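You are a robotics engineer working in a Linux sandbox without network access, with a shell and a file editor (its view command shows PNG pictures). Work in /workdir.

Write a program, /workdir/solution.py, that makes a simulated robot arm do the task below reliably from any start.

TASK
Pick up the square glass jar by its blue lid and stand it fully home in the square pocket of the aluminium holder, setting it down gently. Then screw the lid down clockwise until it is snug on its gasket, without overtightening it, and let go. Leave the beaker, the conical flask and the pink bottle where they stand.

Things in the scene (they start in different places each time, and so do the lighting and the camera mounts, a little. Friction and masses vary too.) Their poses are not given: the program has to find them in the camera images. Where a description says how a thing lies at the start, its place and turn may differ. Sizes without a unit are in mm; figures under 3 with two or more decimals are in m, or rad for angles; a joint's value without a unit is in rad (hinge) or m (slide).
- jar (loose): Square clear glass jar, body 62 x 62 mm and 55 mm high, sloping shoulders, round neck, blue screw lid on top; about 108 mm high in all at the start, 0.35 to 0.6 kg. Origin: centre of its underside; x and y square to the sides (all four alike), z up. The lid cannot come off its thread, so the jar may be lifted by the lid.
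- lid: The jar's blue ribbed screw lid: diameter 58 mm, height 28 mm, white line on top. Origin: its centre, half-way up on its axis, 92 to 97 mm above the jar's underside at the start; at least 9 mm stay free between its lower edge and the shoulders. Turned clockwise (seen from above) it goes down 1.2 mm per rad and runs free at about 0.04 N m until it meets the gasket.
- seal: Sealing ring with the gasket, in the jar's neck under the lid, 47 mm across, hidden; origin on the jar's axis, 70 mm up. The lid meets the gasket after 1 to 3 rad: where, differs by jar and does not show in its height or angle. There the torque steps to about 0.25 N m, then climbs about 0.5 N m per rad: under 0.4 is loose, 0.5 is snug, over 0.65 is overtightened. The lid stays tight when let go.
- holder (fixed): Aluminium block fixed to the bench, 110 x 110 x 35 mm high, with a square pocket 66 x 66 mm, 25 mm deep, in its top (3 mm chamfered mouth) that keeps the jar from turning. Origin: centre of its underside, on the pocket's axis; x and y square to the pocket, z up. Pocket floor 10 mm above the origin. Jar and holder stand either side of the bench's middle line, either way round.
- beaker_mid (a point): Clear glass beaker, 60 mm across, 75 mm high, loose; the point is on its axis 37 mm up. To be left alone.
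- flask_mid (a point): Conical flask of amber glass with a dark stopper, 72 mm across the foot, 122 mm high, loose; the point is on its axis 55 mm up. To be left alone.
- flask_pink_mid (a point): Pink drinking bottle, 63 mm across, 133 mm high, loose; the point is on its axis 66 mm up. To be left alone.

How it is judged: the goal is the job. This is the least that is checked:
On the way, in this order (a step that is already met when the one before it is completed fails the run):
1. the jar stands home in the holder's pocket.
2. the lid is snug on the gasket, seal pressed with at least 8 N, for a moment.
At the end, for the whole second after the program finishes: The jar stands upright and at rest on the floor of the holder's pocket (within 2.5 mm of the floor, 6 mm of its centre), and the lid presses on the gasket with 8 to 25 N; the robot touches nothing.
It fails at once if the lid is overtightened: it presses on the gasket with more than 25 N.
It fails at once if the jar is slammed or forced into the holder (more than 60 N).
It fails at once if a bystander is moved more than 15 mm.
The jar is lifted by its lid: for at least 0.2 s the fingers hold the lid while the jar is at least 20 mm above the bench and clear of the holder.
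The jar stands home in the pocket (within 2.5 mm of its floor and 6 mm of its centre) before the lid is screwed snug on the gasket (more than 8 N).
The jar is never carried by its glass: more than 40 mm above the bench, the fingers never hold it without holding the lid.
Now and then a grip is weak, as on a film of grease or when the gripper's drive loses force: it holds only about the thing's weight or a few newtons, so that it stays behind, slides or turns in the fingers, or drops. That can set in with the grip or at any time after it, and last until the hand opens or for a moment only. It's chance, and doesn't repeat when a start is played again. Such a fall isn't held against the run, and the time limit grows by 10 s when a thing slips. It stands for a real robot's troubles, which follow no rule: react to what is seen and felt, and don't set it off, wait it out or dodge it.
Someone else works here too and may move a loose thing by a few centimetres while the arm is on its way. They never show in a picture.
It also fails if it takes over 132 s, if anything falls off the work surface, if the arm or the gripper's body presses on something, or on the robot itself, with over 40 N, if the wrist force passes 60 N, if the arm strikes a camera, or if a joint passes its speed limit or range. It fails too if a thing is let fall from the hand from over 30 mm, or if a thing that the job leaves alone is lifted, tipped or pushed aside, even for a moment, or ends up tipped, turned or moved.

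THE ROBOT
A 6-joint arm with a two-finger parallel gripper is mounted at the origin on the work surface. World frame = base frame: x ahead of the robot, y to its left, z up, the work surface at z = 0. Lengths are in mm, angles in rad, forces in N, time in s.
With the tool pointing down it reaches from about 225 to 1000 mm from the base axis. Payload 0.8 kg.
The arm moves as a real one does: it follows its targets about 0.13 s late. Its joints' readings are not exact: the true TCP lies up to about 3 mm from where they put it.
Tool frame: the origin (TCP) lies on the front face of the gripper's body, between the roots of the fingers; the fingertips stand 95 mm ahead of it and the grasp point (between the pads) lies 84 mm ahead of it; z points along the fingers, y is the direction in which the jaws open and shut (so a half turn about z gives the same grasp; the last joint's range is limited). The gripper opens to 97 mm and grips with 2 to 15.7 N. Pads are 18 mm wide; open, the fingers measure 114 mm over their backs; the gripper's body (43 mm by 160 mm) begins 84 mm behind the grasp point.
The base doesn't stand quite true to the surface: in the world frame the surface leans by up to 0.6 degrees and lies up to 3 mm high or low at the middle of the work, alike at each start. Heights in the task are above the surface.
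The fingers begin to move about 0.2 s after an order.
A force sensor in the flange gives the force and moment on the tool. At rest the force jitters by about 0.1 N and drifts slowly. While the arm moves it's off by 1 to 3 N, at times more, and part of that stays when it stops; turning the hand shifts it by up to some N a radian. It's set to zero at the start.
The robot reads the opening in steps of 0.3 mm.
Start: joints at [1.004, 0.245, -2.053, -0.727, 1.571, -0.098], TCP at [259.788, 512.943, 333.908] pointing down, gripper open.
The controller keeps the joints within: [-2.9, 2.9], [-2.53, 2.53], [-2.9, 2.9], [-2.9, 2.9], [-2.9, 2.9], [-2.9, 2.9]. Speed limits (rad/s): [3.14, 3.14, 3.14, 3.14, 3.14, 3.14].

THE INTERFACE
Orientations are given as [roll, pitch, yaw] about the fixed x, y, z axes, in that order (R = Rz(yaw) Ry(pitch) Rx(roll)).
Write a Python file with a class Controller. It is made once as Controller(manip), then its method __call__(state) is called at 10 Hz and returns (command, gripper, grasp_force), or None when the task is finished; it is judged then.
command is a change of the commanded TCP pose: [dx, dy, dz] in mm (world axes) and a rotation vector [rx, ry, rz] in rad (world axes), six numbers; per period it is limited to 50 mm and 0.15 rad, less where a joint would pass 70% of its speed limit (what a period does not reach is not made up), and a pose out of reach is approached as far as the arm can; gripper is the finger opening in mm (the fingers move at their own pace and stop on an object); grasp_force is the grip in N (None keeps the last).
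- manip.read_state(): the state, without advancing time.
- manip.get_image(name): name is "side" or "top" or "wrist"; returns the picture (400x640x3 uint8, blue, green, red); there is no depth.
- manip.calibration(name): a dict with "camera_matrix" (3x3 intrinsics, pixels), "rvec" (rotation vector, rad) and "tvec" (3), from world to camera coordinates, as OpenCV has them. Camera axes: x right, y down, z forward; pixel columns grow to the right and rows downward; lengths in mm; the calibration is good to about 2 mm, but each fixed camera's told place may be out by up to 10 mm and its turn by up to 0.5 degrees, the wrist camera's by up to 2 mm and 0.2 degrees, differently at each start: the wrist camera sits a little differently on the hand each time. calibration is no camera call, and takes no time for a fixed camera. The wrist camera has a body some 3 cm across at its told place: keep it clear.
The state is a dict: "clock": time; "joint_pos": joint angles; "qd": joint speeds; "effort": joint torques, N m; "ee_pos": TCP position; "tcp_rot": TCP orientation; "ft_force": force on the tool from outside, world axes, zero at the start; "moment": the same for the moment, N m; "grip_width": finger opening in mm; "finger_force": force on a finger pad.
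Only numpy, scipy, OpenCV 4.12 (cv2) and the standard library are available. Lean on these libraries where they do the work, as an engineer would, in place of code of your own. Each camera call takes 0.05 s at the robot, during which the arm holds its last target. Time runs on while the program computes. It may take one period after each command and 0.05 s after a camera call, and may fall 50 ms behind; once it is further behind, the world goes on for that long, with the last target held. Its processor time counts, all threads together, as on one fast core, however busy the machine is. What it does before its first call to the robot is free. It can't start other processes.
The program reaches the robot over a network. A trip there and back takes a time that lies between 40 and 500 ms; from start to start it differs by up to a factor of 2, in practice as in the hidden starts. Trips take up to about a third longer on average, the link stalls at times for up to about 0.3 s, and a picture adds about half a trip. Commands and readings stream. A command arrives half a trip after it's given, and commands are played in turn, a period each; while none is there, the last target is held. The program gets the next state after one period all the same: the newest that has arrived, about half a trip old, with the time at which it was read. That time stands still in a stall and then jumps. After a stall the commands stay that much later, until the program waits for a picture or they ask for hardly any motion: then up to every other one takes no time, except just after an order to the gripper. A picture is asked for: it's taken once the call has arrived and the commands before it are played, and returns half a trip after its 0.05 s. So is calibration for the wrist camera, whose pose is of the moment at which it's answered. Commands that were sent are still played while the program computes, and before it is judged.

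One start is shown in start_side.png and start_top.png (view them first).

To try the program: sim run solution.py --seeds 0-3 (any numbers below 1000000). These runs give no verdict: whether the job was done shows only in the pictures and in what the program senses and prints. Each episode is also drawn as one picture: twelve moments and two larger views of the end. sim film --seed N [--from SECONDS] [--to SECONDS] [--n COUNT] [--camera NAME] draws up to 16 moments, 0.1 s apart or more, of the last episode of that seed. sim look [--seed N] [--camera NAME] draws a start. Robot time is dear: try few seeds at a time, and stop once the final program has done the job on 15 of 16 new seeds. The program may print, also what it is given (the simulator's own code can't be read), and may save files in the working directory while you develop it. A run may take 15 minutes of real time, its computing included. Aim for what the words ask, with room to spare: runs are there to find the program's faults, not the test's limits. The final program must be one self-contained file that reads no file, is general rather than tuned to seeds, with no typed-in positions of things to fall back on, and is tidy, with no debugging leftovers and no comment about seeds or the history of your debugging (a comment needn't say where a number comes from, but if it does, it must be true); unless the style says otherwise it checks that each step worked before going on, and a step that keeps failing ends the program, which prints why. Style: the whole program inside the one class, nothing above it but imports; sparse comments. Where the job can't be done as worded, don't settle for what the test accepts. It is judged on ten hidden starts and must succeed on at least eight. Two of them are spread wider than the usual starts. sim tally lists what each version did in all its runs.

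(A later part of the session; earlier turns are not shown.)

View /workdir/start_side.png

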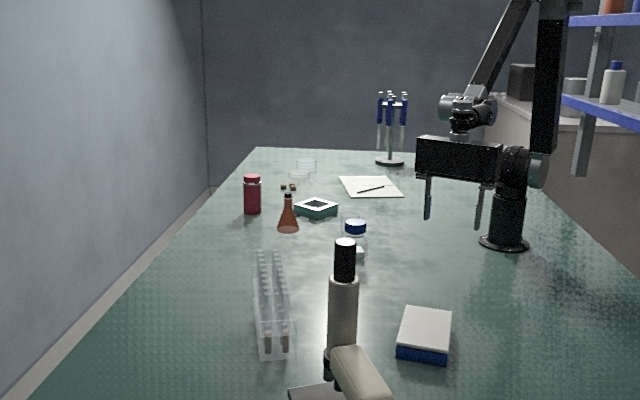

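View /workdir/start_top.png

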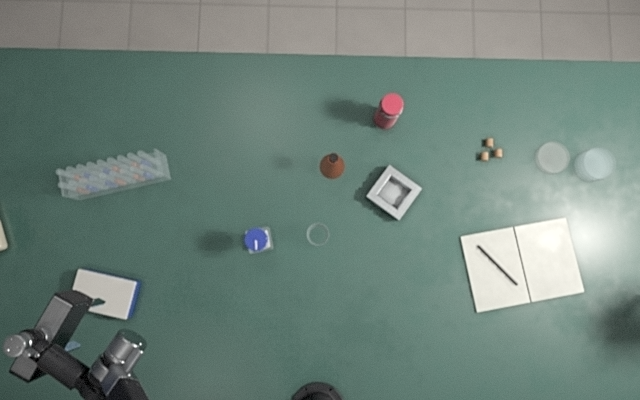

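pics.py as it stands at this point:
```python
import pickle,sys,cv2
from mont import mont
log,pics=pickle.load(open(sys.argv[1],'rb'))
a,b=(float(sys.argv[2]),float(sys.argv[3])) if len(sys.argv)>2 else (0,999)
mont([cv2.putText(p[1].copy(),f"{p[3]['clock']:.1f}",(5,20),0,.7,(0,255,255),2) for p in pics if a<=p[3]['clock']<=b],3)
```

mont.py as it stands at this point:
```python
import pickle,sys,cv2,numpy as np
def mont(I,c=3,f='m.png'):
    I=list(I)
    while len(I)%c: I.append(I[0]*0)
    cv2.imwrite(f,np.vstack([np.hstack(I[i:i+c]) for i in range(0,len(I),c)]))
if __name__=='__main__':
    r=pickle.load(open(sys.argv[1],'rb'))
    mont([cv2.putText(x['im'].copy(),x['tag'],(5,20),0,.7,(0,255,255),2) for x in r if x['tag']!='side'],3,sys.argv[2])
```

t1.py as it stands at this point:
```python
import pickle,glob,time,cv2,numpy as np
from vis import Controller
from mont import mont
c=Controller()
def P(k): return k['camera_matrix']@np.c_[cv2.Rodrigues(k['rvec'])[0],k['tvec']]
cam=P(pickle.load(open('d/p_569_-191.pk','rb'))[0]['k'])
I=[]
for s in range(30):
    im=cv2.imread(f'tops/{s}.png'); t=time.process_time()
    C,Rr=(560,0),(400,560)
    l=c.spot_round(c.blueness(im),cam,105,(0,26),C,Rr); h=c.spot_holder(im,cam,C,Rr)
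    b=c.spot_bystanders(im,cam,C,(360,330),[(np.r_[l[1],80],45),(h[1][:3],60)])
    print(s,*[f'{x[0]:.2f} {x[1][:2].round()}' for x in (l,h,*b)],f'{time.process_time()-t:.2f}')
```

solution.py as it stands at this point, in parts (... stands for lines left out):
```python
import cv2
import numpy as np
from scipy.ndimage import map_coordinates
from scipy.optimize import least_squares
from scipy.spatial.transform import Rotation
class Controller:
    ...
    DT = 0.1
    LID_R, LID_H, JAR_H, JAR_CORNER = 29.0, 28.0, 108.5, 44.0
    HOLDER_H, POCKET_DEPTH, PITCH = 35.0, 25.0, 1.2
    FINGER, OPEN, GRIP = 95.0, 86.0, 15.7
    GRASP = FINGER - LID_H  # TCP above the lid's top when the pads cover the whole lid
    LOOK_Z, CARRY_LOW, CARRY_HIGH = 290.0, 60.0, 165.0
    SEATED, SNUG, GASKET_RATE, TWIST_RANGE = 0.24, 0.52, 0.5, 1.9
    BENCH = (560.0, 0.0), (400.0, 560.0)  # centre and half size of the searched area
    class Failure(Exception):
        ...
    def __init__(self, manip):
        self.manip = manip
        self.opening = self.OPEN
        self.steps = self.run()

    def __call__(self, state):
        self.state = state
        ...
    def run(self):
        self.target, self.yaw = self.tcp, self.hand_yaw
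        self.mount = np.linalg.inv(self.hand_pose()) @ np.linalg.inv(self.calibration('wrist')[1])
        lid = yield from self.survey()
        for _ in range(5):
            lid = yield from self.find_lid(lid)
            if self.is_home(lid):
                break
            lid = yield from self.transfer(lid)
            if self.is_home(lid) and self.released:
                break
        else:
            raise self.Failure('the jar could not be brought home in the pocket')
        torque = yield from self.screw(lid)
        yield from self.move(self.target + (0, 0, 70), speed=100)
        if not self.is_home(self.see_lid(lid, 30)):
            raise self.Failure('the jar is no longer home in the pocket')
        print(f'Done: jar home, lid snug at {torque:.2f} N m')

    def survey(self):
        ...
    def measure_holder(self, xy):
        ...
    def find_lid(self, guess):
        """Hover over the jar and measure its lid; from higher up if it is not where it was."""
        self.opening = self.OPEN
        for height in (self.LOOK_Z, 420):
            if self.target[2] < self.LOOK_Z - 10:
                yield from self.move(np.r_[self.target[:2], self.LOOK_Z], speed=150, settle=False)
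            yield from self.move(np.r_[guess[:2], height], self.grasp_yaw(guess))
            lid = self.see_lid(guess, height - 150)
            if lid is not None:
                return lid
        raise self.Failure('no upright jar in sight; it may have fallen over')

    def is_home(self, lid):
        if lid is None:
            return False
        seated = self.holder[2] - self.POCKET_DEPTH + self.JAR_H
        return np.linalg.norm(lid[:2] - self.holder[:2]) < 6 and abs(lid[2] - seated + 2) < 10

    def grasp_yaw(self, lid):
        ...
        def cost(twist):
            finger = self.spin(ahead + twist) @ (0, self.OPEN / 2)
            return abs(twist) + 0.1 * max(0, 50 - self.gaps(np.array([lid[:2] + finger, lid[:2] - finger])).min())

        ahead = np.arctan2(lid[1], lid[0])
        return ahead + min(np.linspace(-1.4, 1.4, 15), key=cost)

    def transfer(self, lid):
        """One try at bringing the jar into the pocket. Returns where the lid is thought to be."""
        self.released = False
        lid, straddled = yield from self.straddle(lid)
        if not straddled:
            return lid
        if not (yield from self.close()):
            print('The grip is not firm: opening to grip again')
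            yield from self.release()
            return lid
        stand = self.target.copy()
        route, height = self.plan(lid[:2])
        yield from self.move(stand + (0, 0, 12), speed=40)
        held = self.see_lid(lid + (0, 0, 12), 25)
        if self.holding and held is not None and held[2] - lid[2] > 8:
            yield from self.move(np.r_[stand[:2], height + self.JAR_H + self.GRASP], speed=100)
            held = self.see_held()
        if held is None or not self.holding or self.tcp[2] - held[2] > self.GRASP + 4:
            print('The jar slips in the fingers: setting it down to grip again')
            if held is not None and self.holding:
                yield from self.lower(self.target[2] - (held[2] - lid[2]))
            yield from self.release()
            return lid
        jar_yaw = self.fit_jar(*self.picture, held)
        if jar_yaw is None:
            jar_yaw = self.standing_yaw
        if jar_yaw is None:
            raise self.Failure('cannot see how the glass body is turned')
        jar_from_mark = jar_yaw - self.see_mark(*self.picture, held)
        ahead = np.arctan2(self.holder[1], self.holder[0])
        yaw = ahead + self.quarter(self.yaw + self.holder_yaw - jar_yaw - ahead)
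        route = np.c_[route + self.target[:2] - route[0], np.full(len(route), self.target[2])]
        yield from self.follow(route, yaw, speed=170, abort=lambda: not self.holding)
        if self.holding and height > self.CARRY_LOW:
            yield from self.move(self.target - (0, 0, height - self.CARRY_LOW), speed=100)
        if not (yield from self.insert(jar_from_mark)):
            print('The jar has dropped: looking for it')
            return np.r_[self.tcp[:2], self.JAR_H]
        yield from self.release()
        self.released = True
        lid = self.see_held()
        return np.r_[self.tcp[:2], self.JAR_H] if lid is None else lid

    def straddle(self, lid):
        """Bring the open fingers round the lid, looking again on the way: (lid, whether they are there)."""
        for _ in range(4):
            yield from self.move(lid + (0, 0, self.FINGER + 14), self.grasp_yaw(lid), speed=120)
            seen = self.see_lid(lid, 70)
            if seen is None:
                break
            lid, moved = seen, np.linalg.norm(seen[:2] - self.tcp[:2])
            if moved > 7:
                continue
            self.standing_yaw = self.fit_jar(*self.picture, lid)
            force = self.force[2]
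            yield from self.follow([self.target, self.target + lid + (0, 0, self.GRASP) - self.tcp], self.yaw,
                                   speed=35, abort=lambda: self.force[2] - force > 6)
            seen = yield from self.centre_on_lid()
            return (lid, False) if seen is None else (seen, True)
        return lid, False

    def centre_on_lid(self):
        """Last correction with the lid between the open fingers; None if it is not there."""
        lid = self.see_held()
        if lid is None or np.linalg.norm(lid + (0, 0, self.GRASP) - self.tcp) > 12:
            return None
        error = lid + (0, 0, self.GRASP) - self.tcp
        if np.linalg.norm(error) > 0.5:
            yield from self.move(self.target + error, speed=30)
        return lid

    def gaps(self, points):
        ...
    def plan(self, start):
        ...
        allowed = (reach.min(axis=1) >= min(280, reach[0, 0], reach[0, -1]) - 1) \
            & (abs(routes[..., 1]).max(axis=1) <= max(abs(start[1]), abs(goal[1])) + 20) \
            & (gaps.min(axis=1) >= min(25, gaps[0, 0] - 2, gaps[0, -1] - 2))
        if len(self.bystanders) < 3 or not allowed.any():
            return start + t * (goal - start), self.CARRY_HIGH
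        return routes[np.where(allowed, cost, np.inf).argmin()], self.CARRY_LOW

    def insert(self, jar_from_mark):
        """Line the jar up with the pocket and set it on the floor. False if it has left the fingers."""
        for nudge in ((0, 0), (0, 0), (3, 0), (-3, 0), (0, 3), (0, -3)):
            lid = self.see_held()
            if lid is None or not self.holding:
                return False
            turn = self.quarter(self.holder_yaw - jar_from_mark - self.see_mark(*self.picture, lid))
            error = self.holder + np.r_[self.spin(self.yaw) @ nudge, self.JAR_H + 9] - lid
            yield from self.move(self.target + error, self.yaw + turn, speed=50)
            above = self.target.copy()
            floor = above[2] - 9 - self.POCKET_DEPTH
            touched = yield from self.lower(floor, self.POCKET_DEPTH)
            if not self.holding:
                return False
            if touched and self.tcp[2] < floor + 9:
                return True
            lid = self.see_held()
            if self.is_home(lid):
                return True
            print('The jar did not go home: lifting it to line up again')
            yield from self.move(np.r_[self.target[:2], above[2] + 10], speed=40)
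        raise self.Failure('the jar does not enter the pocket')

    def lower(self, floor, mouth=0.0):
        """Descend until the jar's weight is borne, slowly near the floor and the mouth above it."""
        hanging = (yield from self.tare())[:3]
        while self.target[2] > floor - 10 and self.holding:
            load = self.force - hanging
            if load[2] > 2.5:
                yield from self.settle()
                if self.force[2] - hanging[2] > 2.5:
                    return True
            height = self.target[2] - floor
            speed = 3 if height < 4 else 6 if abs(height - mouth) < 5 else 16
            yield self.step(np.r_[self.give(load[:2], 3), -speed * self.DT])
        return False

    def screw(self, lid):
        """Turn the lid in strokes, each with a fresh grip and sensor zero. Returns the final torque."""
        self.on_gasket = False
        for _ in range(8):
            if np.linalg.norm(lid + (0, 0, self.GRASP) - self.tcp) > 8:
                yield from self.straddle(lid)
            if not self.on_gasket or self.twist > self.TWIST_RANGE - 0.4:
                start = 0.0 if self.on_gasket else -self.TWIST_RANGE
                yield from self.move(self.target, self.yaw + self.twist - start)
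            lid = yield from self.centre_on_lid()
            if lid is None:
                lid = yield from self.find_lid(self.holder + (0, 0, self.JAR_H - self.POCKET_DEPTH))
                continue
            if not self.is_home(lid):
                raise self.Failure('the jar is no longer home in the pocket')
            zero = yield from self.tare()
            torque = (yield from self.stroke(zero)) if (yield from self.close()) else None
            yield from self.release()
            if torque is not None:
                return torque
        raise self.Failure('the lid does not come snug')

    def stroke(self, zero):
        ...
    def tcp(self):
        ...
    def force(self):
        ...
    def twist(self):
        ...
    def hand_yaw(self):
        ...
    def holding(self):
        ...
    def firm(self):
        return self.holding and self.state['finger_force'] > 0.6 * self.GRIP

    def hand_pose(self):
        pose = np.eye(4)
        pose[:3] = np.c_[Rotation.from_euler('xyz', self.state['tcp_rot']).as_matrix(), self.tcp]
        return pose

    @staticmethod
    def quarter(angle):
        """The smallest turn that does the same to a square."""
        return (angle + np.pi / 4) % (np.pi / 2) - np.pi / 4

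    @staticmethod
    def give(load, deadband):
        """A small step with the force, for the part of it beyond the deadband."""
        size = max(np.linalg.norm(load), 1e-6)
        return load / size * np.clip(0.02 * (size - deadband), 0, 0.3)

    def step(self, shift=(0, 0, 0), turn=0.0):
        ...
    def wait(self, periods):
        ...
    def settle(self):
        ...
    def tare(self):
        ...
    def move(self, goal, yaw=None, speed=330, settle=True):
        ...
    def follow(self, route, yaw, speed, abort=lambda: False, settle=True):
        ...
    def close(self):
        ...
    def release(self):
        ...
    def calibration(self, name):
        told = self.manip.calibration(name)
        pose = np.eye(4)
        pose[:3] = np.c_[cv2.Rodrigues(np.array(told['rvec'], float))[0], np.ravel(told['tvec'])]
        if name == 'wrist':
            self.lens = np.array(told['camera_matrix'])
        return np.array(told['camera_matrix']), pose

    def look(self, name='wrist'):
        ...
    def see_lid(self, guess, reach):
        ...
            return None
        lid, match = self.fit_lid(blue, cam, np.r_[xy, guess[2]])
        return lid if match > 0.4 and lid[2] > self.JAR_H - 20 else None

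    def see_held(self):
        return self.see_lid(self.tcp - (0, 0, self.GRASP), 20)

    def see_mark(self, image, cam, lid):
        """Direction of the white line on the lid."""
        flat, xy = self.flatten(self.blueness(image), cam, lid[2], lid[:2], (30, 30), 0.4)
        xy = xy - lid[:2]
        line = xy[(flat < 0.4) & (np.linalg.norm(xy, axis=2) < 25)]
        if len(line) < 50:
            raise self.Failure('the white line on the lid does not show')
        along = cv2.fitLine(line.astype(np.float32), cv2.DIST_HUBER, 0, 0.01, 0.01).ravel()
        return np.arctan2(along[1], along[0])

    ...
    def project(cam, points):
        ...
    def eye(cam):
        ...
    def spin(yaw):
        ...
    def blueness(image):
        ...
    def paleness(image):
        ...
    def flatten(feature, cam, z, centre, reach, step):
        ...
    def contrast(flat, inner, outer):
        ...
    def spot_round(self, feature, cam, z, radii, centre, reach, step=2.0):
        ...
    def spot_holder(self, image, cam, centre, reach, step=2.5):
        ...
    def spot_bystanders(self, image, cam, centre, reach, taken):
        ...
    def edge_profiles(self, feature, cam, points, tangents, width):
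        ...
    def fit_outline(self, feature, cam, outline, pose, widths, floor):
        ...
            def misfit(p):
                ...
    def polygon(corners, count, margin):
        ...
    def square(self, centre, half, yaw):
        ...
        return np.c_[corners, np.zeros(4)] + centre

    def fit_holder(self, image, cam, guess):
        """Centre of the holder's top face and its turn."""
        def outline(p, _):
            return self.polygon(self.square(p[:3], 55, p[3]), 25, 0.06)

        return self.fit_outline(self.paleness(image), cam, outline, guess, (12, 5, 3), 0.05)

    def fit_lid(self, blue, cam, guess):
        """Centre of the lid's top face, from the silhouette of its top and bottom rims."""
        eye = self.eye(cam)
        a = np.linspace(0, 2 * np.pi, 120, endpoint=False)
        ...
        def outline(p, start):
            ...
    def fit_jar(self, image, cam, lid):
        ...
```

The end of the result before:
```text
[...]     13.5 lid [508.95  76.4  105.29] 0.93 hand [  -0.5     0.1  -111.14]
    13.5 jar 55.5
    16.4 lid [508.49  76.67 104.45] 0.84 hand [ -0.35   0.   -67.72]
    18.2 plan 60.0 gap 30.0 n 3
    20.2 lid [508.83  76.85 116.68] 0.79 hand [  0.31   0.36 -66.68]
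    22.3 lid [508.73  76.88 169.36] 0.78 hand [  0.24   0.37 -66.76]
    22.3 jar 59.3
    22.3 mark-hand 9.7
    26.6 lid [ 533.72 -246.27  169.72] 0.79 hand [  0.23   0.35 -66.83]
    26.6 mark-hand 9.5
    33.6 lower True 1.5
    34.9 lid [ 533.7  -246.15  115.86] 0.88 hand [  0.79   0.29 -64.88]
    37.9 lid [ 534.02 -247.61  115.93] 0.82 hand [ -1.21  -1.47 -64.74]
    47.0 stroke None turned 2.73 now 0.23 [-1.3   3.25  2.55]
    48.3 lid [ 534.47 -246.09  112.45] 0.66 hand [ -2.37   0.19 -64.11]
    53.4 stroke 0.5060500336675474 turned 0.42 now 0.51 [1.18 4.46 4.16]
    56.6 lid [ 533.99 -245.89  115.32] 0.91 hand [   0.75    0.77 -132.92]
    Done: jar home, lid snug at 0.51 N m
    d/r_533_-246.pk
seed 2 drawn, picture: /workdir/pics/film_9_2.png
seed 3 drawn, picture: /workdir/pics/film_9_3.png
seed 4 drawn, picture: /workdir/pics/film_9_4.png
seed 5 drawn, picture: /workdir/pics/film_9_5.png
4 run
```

```bash
cd /workdir; python3 pics.py d/r_533_-246.pk 1 36
cat > t3.py <<'E'
import pickle,glob,cv2,numpy as np,sys
from solution import Controller
from mont import mont
from scipy.spatial.transform import Rotation
np.set_printoptions(precision=2,suppress=True)
c=Controller(None); I=[]
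for f in sorted(glob.glob('d/r_*')):
    log,pics=pickle.load(open(f,'rb')); out=[]
    for name,im,cam,st in pics[3:8]:
        e=st['ee_pos']; blue=c.blueness(im)
        s,g=c.spot_round(blue,cam,e[2]-70 if e[2]>225 and st['grip_width']<70 else 105,(0,26),e[:2],(90,90))
        l,q=c.fit_lid(blue,cam,np.r_[g,e[2]-67 if st['grip_width']<70 else 108]); y=c.fit_jar(im,cam,l)
        out.append(None if y is None else round(float(np.degrees(y)),1))
        if '533' in f and y is not None:
            big=cv2.resize(im,None,fx=2,fy=2,interpolation=cv2.INTER_CUBIC)
            for z in (0,55):
              for u in c.project(cam,c.polygon(c.square(l-(0,0,108.5-z),31,y),20,.1)[0]): cv2.circle(big,(u*2+.5).round().astype(int),1,(0,0,255),-1)
            I.append(big[200:700,450:900])
    print(f,out)
mont(I,5,'m0.png')
E
python3 t3.py
```

View /workdir/m.png

View /workdir/m0.png

```text
d/r_391_-212.pk [63.8, 64.5, 64.5, 65.2, 65.2]
d/r_421_-128.pk [60.8, 57.0, 57.0, 57.7, 57.7]
d/r_533_-246.pk [59.3, 55.5, 58.5, 58.5, 59.3]
d/r_559_301.pk [57.7, 57.0, 57.0, 56.2, 57.0]
d/r_617_280.pk [24.8, 24.8, 25.5, 25.5, 24.8]
```

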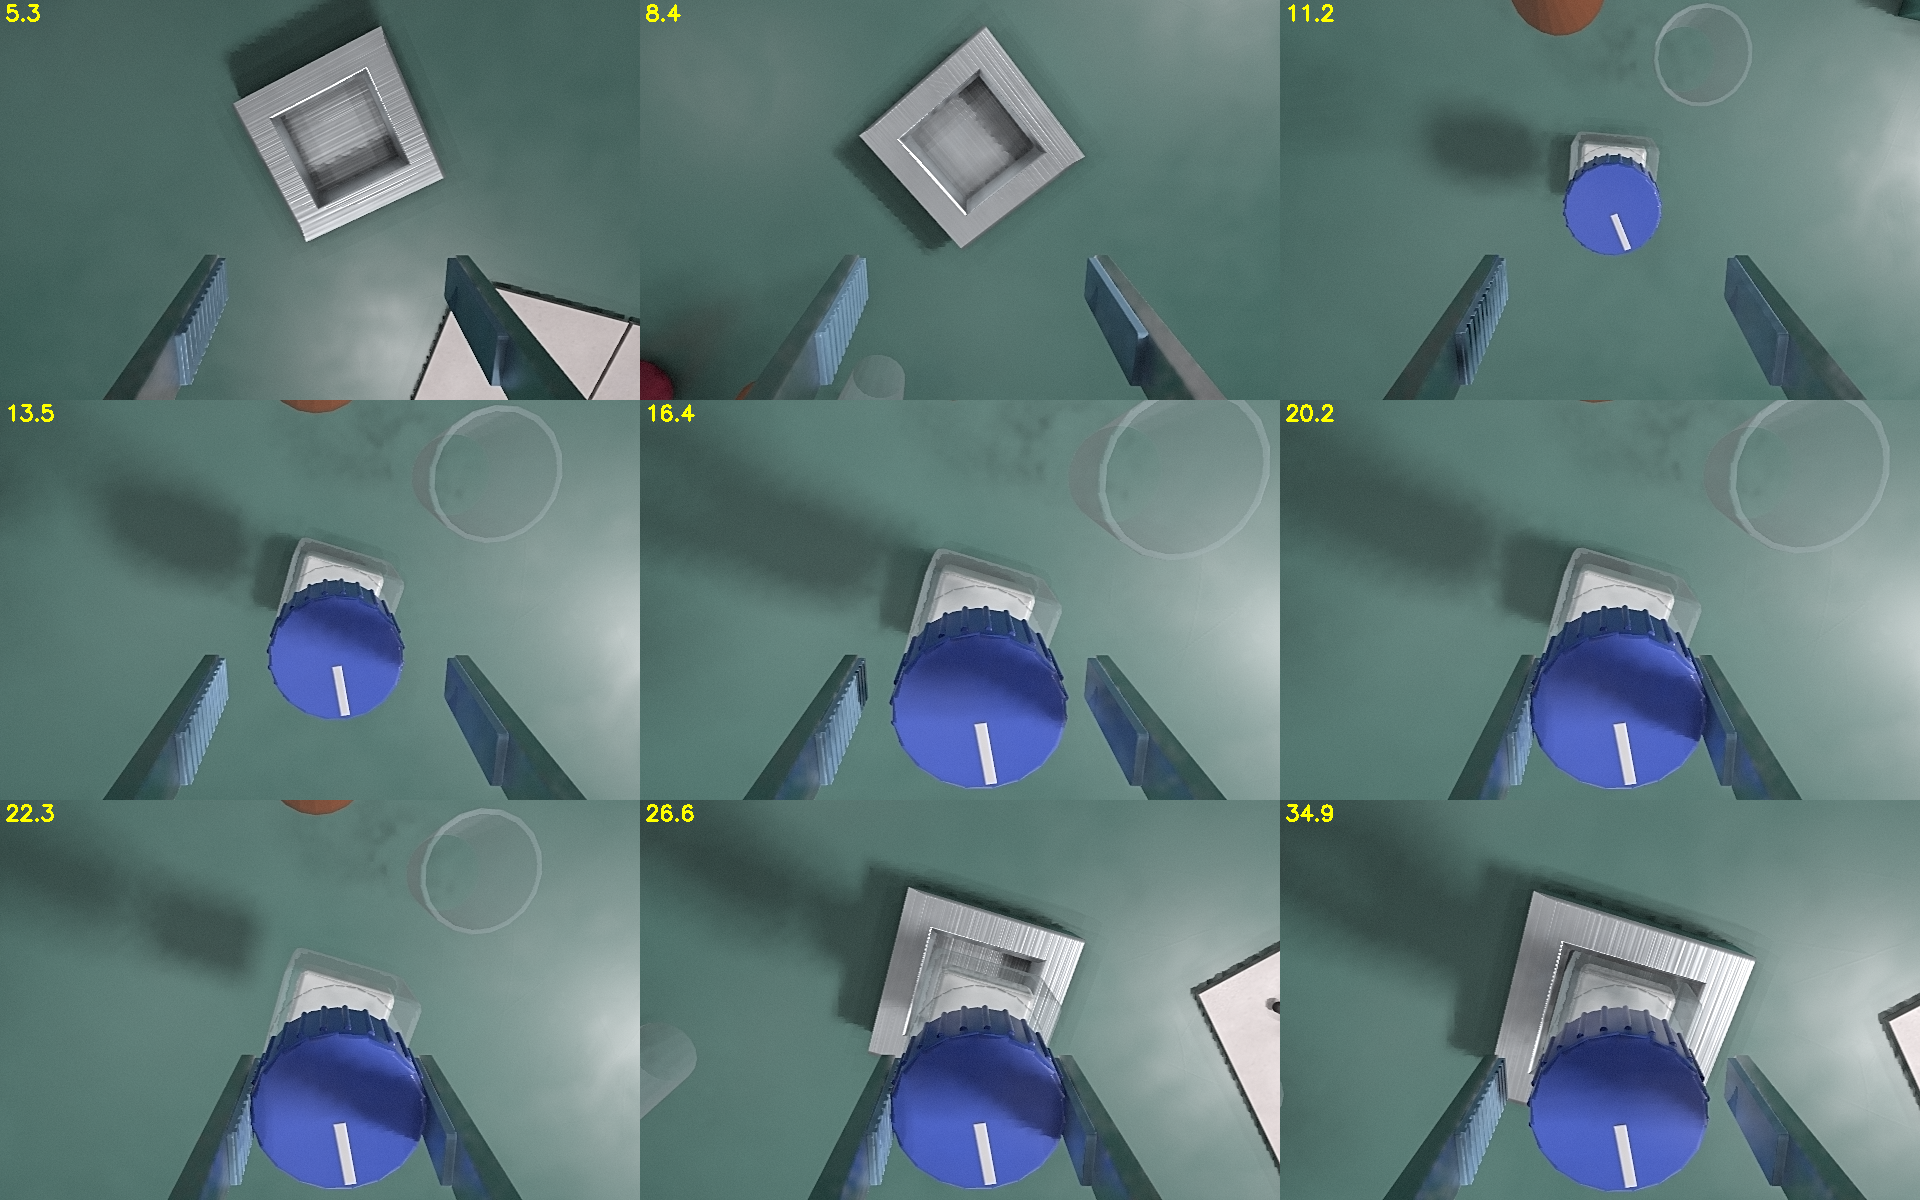

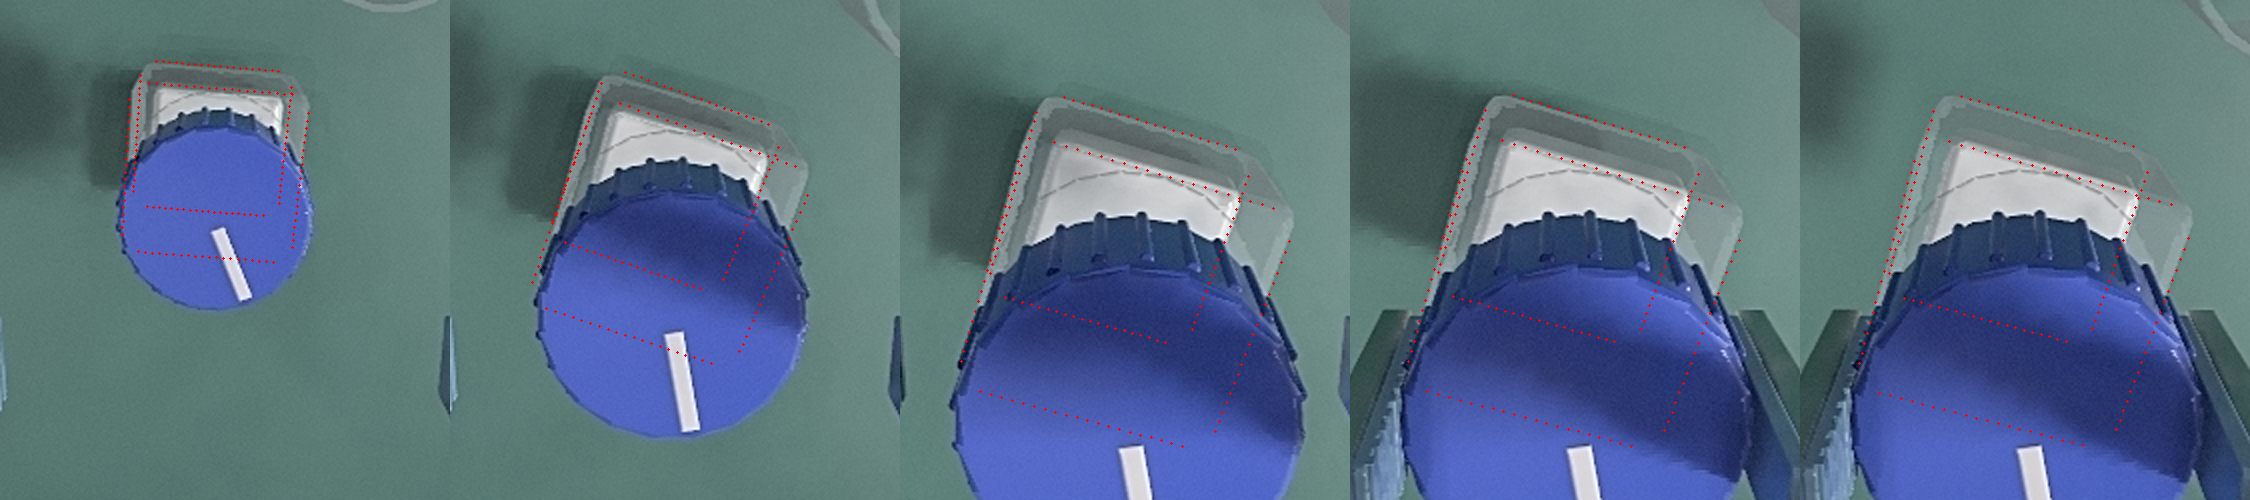

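```bash
cd /workdir; cat > t4.py <<'E'
import pickle,glob,cv2,numpy as np,sys
from solution import Controller
np.set_printoptions(precision=2,suppress=True)
c=Controller(None)
for f in sorted(glob.glob('d/r_*')):
    log,pics=pickle.load(open(f,'rb'))
    for name,im,cam,st in pics[1:3]:
        g=c.spot_holder(im,cam,st['ee_pos'][:2],(140,140))[1]
        b,gr,r=cv2.split(np.log(im.astype(np.float32)+20))
        out=lambda p,_: c.polygon(c.square(p[:3],55,p[3]),25,.06)
        print(f[4:12],*[f"{x[0]} {x[1]:.2f} |" for x in (c.fit_outline(F,cam,out,g,(12,5,3),fl) for F,fl in((r,.05),(r-gr,.02),(r-.7*gr,.02),(r-.85*gr,.02)))])
E
python3 t4.py
```

```text
391_-212 [ 389.5  -212.65   36.73    1.09] 0.96 | [ 389.97 -212.65   38.76    1.09] 1.00 | [ 389.66 -212.67   37.28    1.09] 1.00 | [ 389.77 -212.67   37.75    1.09] 1.00 |
391_-212 [ 391.37 -210.67   36.16    1.09] 0.96 | [ 391.66 -211.08   38.43    1.09] 1.00 | [ 391.44 -210.79   36.82    1.09] 0.99 | [ 391.52 -210.89   37.35    1.09] 1.00 |
421_-128 [ 417.82 -128.43   35.74    1.44] 0.99 | [ 418.36 -128.18   37.59    1.44] 1.00 | [ 417.99 -128.38   36.17    1.44] 1.00 | [ 418.11 -128.34   36.53    1.44] 1.00 |
421_-128 [ 421.6  -125.11   35.08    1.44] 1.00 | [ 422.1  -125.47   37.46    1.44] 1.00 | [ 421.8  -125.23   35.83    1.44] 1.00 | [ 421.92 -125.3    36.31    1.44] 1.00 |
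533_-246 [ 533.28 -246.66   30.46    0.93] 0.65 | [ 533.18 -246.54   35.54    0.93] 1.00 | [ 533.25 -246.85   33.43    0.93] 0.93 | [ 533.21 -246.77   34.13    0.93] 0.98 |
533_-246 [ 532.69 -246.15   33.05    0.93] 0.98 | [ 532.75 -246.38   35.7     0.93] 1.00 | [ 532.77 -246.24   33.7     0.93] 0.98 | [ 532.75 -246.29   34.4     0.93] 1.00 |
559_301. [558.62 299.38  30.77   1.12] 0.94 | [558.7  299.72  33.46   1.12] 1.00 | [558.66 299.44  31.46   1.12] 0.99 | [558.7  299.49  32.03   1.12] 1.00 |
559_301. [558.03 301.61  30.92   1.12] 0.95 | [558.67 301.45  33.71   1.11] 1.00 | [558.27 301.51  31.62   1.12] 0.99 | [558.41 301.46  32.27   1.12] 1.00 |
617_280. [616.51 276.95  32.08   0.94] 1.00 | [616.59 277.23  33.93   0.95] 1.00 | [616.56 277.01  32.64   0.94] 1.00 | [616.58 277.07  33.04   0.94] 1.00 |
617_280. [614.05 281.41  32.4    0.94] 1.00 | [614.33 281.31  34.29   0.94] 1.00 | [614.15 281.35  32.97   0.94] 1.00 | [614.21 281.33  33.38   0.94] 1.00 |
```

```bash
cd /workdir; python3 - <<'E'
s=open('solution.py').read()
def rep(a,b):
    global s
    assert s.count(a)==1,a
    s=s.replace(a,b)
def block(a,b,new):
    global s
    i=s.index(a);j=s.index(b,i); s=s[:i]+new+s[j:]
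rep("""        self.opening = self.OPEN
        self.steps = self.run()
""","""        self.opening = self.OPEN
        self.on_gasket = False
        self.body_turns = []
        self.steps = self.run()
""")
rep("""        self.on_gasket = False
        for _ in range(8)""","""        for _ in range(8)""")
block("        self.mount = np","        else:\n            raise self.Failure('the jar could","""        self.lens, pose = self.calibration('wrist')
        self.mount = np.linalg.inv(pose @ self.hand_pose())
        lid = yield from self.survey()
        for _ in range(5):
            lid = yield from self.find_lid(lid)
            if self.is_home(lid):
                break
            lid, home = yield from self.transfer(lid)
            if home:
                break
""")
rep("""        if name == 'wrist':
            self.lens = np.array(told['camera_matrix'])
""","")
rep("abs(lid[2] - seated + 2) < 10","-15 < lid[2] - seated < 8")
block("    def transfer(","    def straddle(",'''    def transfer(self, lid):
        """One try at bringing the jar into the pocket: (where the lid is thought to be, whether it is home)."""
        self.body_turns = []
        lid, straddled = yield from self.straddle(lid)
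        if not straddled:
            return lid, False
        self.note_body(lid)
        route, height = self.plan(lid[:2])
        held = (yield from self.lift(lid, height)) if (yield from self.close()) else None
        if held is None:
            print('The grip is weak: letting go on the bench to grip again')
            yield from self.release()
            return lid, False
        ahead = np.arctan2(self.holder[1], self.holder[0])
        yaw = ahead + self.quarter(self.yaw + self.misalignment(held) - ahead)
        route = np.c_[route + self.target[:2] - route[0], np.full(len(route), self.target[2])]
        yield from self.follow(route, yaw, speed=170, abort=lambda: not self.holding)
        if self.holding and height > self.CARRY_LOW:
            yield from self.move(self.target - (0, 0, height - self.CARRY_LOW), speed=100)
        inserted = yield from self.insert()
        if not inserted:
            print('The jar has dropped: looking for it')
        yield from self.release()
        lid = self.see_held() if inserted else None
        return (np.r_[self.tcp[:2], self.JAR_H], False) if lid is None else (lid, self.is_home(lid))

    def lift(self, lid, height):
        """Raise the jar, a little at first. Returns the held lid, or None with the jar back on the bench."""
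        stand = self.target
        for rise, speed in ((12, 40), (height, 100)):
            yield from self.move(stand + (0, 0, rise), speed=speed)
            held = self.see_held()
            if not self.holding:
                return None
            risen = rise if held is None else held[2] - lid[2]
            if held is None or risen < rise - 6:
                if risen > 2:
                    yield from self.lower(self.target[2] - risen)
                return None
            self.note_body(held)
        return held

    def note_body(self, lid):
        """Record, from the last picture, how the glass body is turned against the lid's line."""
        yaw = self.fit_jar(*self.picture, lid)
        if yaw is not None:
            self.body_turns.append(yaw - self.fit_line(*self.picture, lid))

    def misalignment(self, lid):
        """The turn that squares the jar to the pocket, going by the lid's line in the last picture."""
        if not self.body_turns:
            raise self.Failure('cannot see how the glass body is turned')
        turns = np.array(self.body_turns)
        mean = np.angle(np.exp(4j * turns).sum()) / 4
        body = mean + np.median(self.quarter(turns - mean)) + self.fit_line(*self.picture, lid)
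        return self.quarter(self.holder_yaw - body)

''')
rep("            self.standing_yaw = self.fit_jar(*self.picture, lid)\n","            self.note_body(lid)\n")
block("    def insert(","            yield from self.move(self.target + error, self.yaw + turn",'''    def insert(self):
        """Line the jar up with the pocket and set it on the floor. False if it has left the fingers."""
        for nudge in ((0, 0), (0, 0), (4, 0), (-4, 0), (0, 4), (0, -4)):
            if not self.holding:
                return False
            lid = self.see_held() if self.holding else None
            if lid is None:
                raise self.Failure('the lid in the fingers does not show')
            turn = self.misalignment(lid)
            error = self.holder + np.r_[self.spin(self.yaw) @ nudge, self.JAR_H + 7] - lid
''')
rep("""            if not self.holding:
                return False
            lid = self.see_held() if self.holding else None
""","""            lid = self.see_held()
            if not self.holding:
                return False
""")
rep("above[2] - 9 - self.POCKET_DEPTH","above[2] - 7 - self.POCKET_DEPTH")
rep("self.target[2] > floor - 10 and","self.target[2] > floor - 12 and")
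rep("speed = 3 if height < 4 else 6 if abs(height - mouth) < 5 else 16","speed = 3 if height < 3 else 6 if abs(height - mouth + 2) < 5 else 16")
rep("""        return self.fit_outline(self.paleness(image), cam, outline, guess, (12, 5, 3), 0.05)""","""        # Mostly a difference of colours, which the bright streaks of brushed metal do not upset.
        grey = self.paleness(image) - 0.85 * np.log(image[..., 1].astype(np.float32) + 20)
        return self.fit_outline(grey, cam, outline, guess, (12, 5, 3), 0.02)""")
i=s.index("    def see_mark");j=s.index("    @staticmethod\n    def project")
m=s[i:j]; s=s[:i]+s[j:]+"\n"+m.replace("see_mark","fit_line").rstrip()+"\n"
open('solution.py','w').write(s)
E
sed -i 's/see_mark/fit_line/g; s/; s.say(.mark-hand.*round(1))//' wrap.py
cat > t5.py <<'E'
import pickle,cv2,numpy as np
from solution import Controller
c=Controller(None)
k=pickle.load(open('d/p_569_-191.pk','rb'))[0]['k']; cam=k['camera_matrix']@np.c_[cv2.Rodrigues(k['rvec'])[0],k['tvec']]
import time
for s in range(30):
    im=cv2.imread(f'tops/{s}.png')
    l=c.spot_round(c.blueness(im),cam,105,(0,26),*c.BENCH); h=c.spot_holder(im,cam,*c.BENCH)
    T=[(np.r_[l[1],80],45),(h[1][:3],60)]
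    b=c.spot_bystanders(im,cam,*c.BENCH,T); b2=c.spot_bystanders(im,cam,*c.BENCH,T+[(np.r_[b[2][1],75],45)])
    c.bystanders=np.array([x[1] for x in b]); c.holder=h[1][:3]; t=time.process_time(); r,H=c.plan(l[1])
    print(s,f'{b[2][0]:.2f} next {b2[2][0]:.2f}',b2[2][1],H,(c.gaps(r)-44)[[0,-1]].round(),(c.gaps(r)-44).min().round(),np.linalg.norm(np.diff(r,axis=0),axis=1).sum().round(),np.linalg.norm(r,axis=1).min().round(),f'{time.process_time()-t:.2f}')
E
python3 t5.py
cat > inj.py <<'E'

_Dev = Controller
class Controller(_Dev):
    PLAN = []
    def __call__(s, st):
        if not hasattr(s,'todo'): s.todo=list(s.PLAN); s.weak=None; s.cnt=0
        if s.weak and s.holding and st['finger_force']>0.5: st=dict(st,finger_force=15.7)
        return super().__call__(st)
    def INJECT(s, r, n):
        p='/'.join(n)
        if s.weak and s.opening>60: s.weak=None
        if s.todo and not s.weak:
            key,after,mode=s.todo[0]
            if key in p and (key!='stroke/stroke' or s.on_gasket):
                s.cnt+=1
                if s.cnt>after: s.weak=mode; s.todo.pop(0); s.cnt=0; s.say('INJECT',key,mode)
        if s.weak=='soft': return r[0],r[1],2.0
        if s.weak=='drop':
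            s.k=getattr(s,'k',0)+1
            if s.k<4: return r[0],64,2.0
            s.k=0; s.weak=None
        return r
E
(cat solution.py wrap.py inj.py; echo "    PLAN=[('close',0,'soft'),('transfer/follow',18,'drop'),('stroke/stroke',3,'soft')]") > devA.py
(cat solution.py wrap.py inj.py; echo "    PLAN=[('insert/lower',6,'drop'),('screw/close',0,'soft')]
    def plan(s,a):
        b=s.bystanders; s.bystanders=b[:2]; r=super().plan(a); s.bystanders=b; return r") > devB.py
sim run devA.py --seeds 13;  sim run devB.py --seeds 28
```

```text
0 0.78 next 0.65 [160.  488.5] 60.0 [134. 230.] 69.0 641.0 361.0 0.01
1 0.82 next 0.36 [160. 436.] 60.0 [196.  95.] 69.0 483.0 328.0 0.01
2 0.73 next 0.37 [160. 433.] 60.0 [291. 194.] 66.0 732.0 359.0 0.01
3 0.72 next 0.36 [193. 445.] 60.0 [214. 146.] 70.0 461.0 364.0 0.01
4 0.68 next 0.44 [179.5 461.5] 60.0 [232. 183.] 69.0 749.0 329.0 0.01
5 0.68 next 0.35 [160.  470.5] 60.0 [ 24. 153.] 24.0 443.0 426.0 0.01
6 0.74 next 0.30 [173.5 478. ] 60.0 [106. 184.] 66.0 653.0 351.0 0.01
7 0.69 next 0.44 [160. 433.] 60.0 [169. 177.] 70.0 630.0 362.0 0.01
8 0.84 next 0.45 [160.  485.5] 60.0 [78. 52.] 52.0 565.0 305.0 0.01
9 0.72 next 0.62 [160.  458.5] 60.0 [ 53. 155.] 53.0 802.0 323.0 0.01
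10 0.69 next 0.40 [194.5 475. ] 60.0 [103. 195.] 67.0 556.0 379.0 0.01
11 0.70 next 0.50 [160.  440.5] 60.0 [191. 126.] 69.0 561.0 348.0 0.01
12 0.76 next 0.56 [160.  458.5] 60.0 [218. 112.] 71.0 590.0 353.0 0.01
13 0.61 next 0.42 [160.  461.5] 60.0 [63. 65.] 63.0 496.0 424.0 0.01
14 0.74 next 0.51 [182.5 491.5] 60.0 [230. 104.] 70.0 690.0 387.0 0.01
15 0.72 next 0.39 [209.5 478. ] 60.0 [56. 95.] 56.0 190.0 502.0 0.01
16 0.74 next 0.30 [ 703.  -468.5] 60.0 [165. 215.] 69.0 616.0 363.0 0.01
17 0.75 next 0.64 [160.  449.5] 60.0 [86. 66.] 63.0 707.0 324.0 0.01
18 0.75 next 0.45 [202.  467.5] 60.0 [170. 111.] 66.0 759.0 330.0 0.01
19 0.64 next 0.42 [167.5 481. ] 60.0 [165. 227.] 74.0 515.0 384.0 0.01
20 0.81 next 0.41 [160. 469.] 165.0 [ 35. 197.] -7.0 352.0 536.0 0.01
21 0.71 next 0.25 [ 701.5 -432.5] 60.0 [164. 252.] 69.0 728.0 313.0 0.01
22 0.81 next 0.51 [160.  470.5] 60.0 [211. 133.] 70.0 793.0 316.0 0.01
23 0.65 next 0.34 [215.5 494.5] 60.0 [ 49. 191.] 42.0 738.0 365.0 0.01
24 0.83 next 0.50 [160.  452.5] 60.0 [207.  87.] 70.0 550.0 337.0 0.01
25 0.74 next 0.37 [160. 418.] 60.0 [225. 125.] 70.0 645.0 316.0 0.01
26 0.79 next 0.35 [175. 451.] 60.0 [183.  47.] 34.0 696.0 307.0 0.01
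27 0.66 next 0.38 [202.  443.5] 60.0 [187. 249.] 65.0 723.0 375.0 0.01
28 0.76 next 0.39 [169.  452.5] 60.0 [49. 51.] 49.0 170.0 564.0 0.01
29 0.85 next 0.30 [ 728.5 -159.5] 60.0 [245.  82.] 69.0 560.0 339.0 0.01
seed 13: ran (87.02 s, 1.07 s of it while the program computed)
  peaks (forces smoothed over 0.04 s; joint_speed as a share of its limit): {'wrist_N': 10.37, 'joint_speed': 0.43}; upsets: ['jar was moved 32 mm at 2.8 s']
  printed:
    4.9 holder [ 567.59 -117.11   35.42    0.87] 0.85
    8.0 holder [ 566.36 -115.04   35.93    0.87] 1.0
    8.0 H [ 567.78 -115.59   35.68] 49.9 top [ 575. -110.] off [ 1.14 -1.02]
    11.1 lid [555.76 144.36 105.64] 0.95 hand [ -24.62  -22.16 -185.15]
    13.4 lid [556.42 144.87 106.08] 0.74 hand [   0.52   -0.08 -109.38]
    13.4 jar 48.0
    16.3 lid [555.76 144.53 105.01] 0.71 hand [ -0.64   0.29 -68.06]
    17.2 jar 48.0
    17.2 plan 60.0 gap 38.0 n 3
    17.2 INJECT close soft
    20.2 lid [554.89 144.61 104.34] 0.72 hand [ -0.59   0.51 -79.39]
    The grip is weak: letting go on the bench to grip again
    23.6 lid [556.43 145.18 107.38] 0.93 hand [   0.52   -0.25 -183.32]
    25.9 lid [556.25 145.41 106.08] 0.75 hand [  -0.28    0.46 -111.22]
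    25.9 jar 48.0
    28.7 lid [555.21 144.74 104.54] 0.77 hand [ -1.27  -0.14 -68.44]
    29.7 jar 48.0
    29.7 plan 60.0 gap 38.0 n 3
    32.6 lid [554.38 144.58 115.99] 0.71 hand [ -0.55   0.52 -67.26]
    32.6 jar 48.0
    34.7 lid [554.46 144.61 164.15] 0.69 hand [ -0.51   0.52 -67.28]
    34.7 jar 48.0
    36.5 INJECT transfer/follow drop
    The jar has dropped: looking for it
    42.2 lid [412.37 -39.61 109.36] 0.66 hand [-119.12   47.22 -181.79]
    45.0 lid [412.42 -39.54 107.23] 0.85 hand [  -0.27   -0.18 -112.04]
    45.0 jar 81.8
    48.0 lid [411.91 -39.33 106.36] 0.78 hand [ -0.4   -0.1  -67.78]
    48.9 jar 82.5
    48.9 plan 60.0 gap 69.0 n 3
    51.7 lid [411.86 -39.34 118.15] 0.68 hand [  0.02   0.35 -67.11]
    51.7 jar 82.5
    53.8 lid [411.67 -39.31 165.91] 0.68 hand [ -0.07   0.33 -67.21]
    53.8 jar 82.5
    56.5 lid [ 567.41 -115.32  165.35] 0.65 hand [ -0.35   0.18 -67.94]
    64.1 lower True -3.4
    65.4 lid [ 568.02 -115.44  115.57] 0.76 hand [ -1.01   0.51 -66.26]
    68.8 lid [ 568.88 -117.9   116.4 ] 0.62 hand [ -1.65  -1.06 -64.8 ]
    75.1 INJECT stroke/stroke soft
    75.9 stroke None turned 1.73 now -0.03 [0.18 6.76 4.28]
    77.2 lid [ 566.73 -115.87  114.24] 0.62 hand [ -2.55   2.13 -64.07]
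    82.4 stroke 0.512689017120272 turned 0.42 now 0.51 [0.89 5.35 2.63]
    85.5 lid [ 567.39 -114.28  114.71] 0.79 hand [   0.      0.92 -136.4 ]
    Done: jar home, lid snug at 0.51 N m
    d/r_568_-116.pk
seed 13 drawn, picture: /workdir/pics/film_10_13.png
1 run
seed 28: ran (74.89 s, 0.82 s of it while the program computed)
  peaks (forces smoothed over 0.04 s; joint_speed as a share of its limit): {'wrist_N': 10.83, 'joint_speed': 0.48}
  printed:
    4.6 holder [568.23  89.9   34.47   0.63] 1.0
    8.1 holder [569.82  89.93  34.06   0.63] 1.0
    8.1 H [569.04  89.29  34.27] 36.0 top [562.5  97.5] off [-0.14  1.  ]
    11.0 lid [666.79 -48.32 106.65] 0.92 hand [  -1.85   -4.42 -184.39]
    13.4 lid [666.26 -47.83 104.79] 0.79 hand [  -0.79    0.17 -111.83]
    13.4 jar 29.2
    16.4 lid [665.68 -47.59 104.23] 0.68 hand [ -0.55   0.29 -67.43]
    17.4 jar 29.2
    17.4 plan 165.0 gap 46.0 n 2
    20.6 lid [665.35 -47.51 115.74] 0.68 hand [ -0.22   0.29 -67.35]
    20.6 jar 29.2
    24.0 lid [665.41 -46.91 268.63] 0.67 hand [ -0.23   0.3  -67.36]
    24.0 jar 29.2
    28.8 lid [568.8   89.54 163.91] 0.68 hand [ -0.31   0.24 -67.42]
    30.6 INJECT insert/lower drop
    31.9 lower True 26.5
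    32.5 lid [567.88  88.91 114.07] 0.75 hand [ -2.39  -0.03 -96.68]
    34.1 lid [568.25  89.13 114.66] 0.81 hand [ -0.99   0.18 -94.31]
    35.9 lid [568.3   88.87 114.72] 0.78 hand [  -0.18   -0.06 -109.69]
    35.9 jar 36.0
    39.0 lid [567.62  88.88 114.08] 0.73 hand [ -0.71  -0.5  -67.73]
    43.2 lid [570.53  87.54 114.54] 0.68 hand [ -2.17  -2.38 -66.2 ]
    44.6 INJECT screw/close soft
    58.0 stroke None turned 4.35 now 0.08 [-4.37  0.73  2.42]
    64.0 lid [570.43  86.25 111.14] 0.71 hand [ -1.19   0.34 -64.59]
    70.0 stroke 0.5189621436517851 turned 0.58 now 0.53 [-7.32  1.62  3.42]
    73.4 lid [570.31  87.73 111.68] 0.78 hand [   1.02   -0.78 -137.02]
    Done: jar home, lid snug at 0.52 N m
    d/r_569_89.pk
seed 28 drawn, picture: /workdir/pics/film_11_28.png
1 run
```

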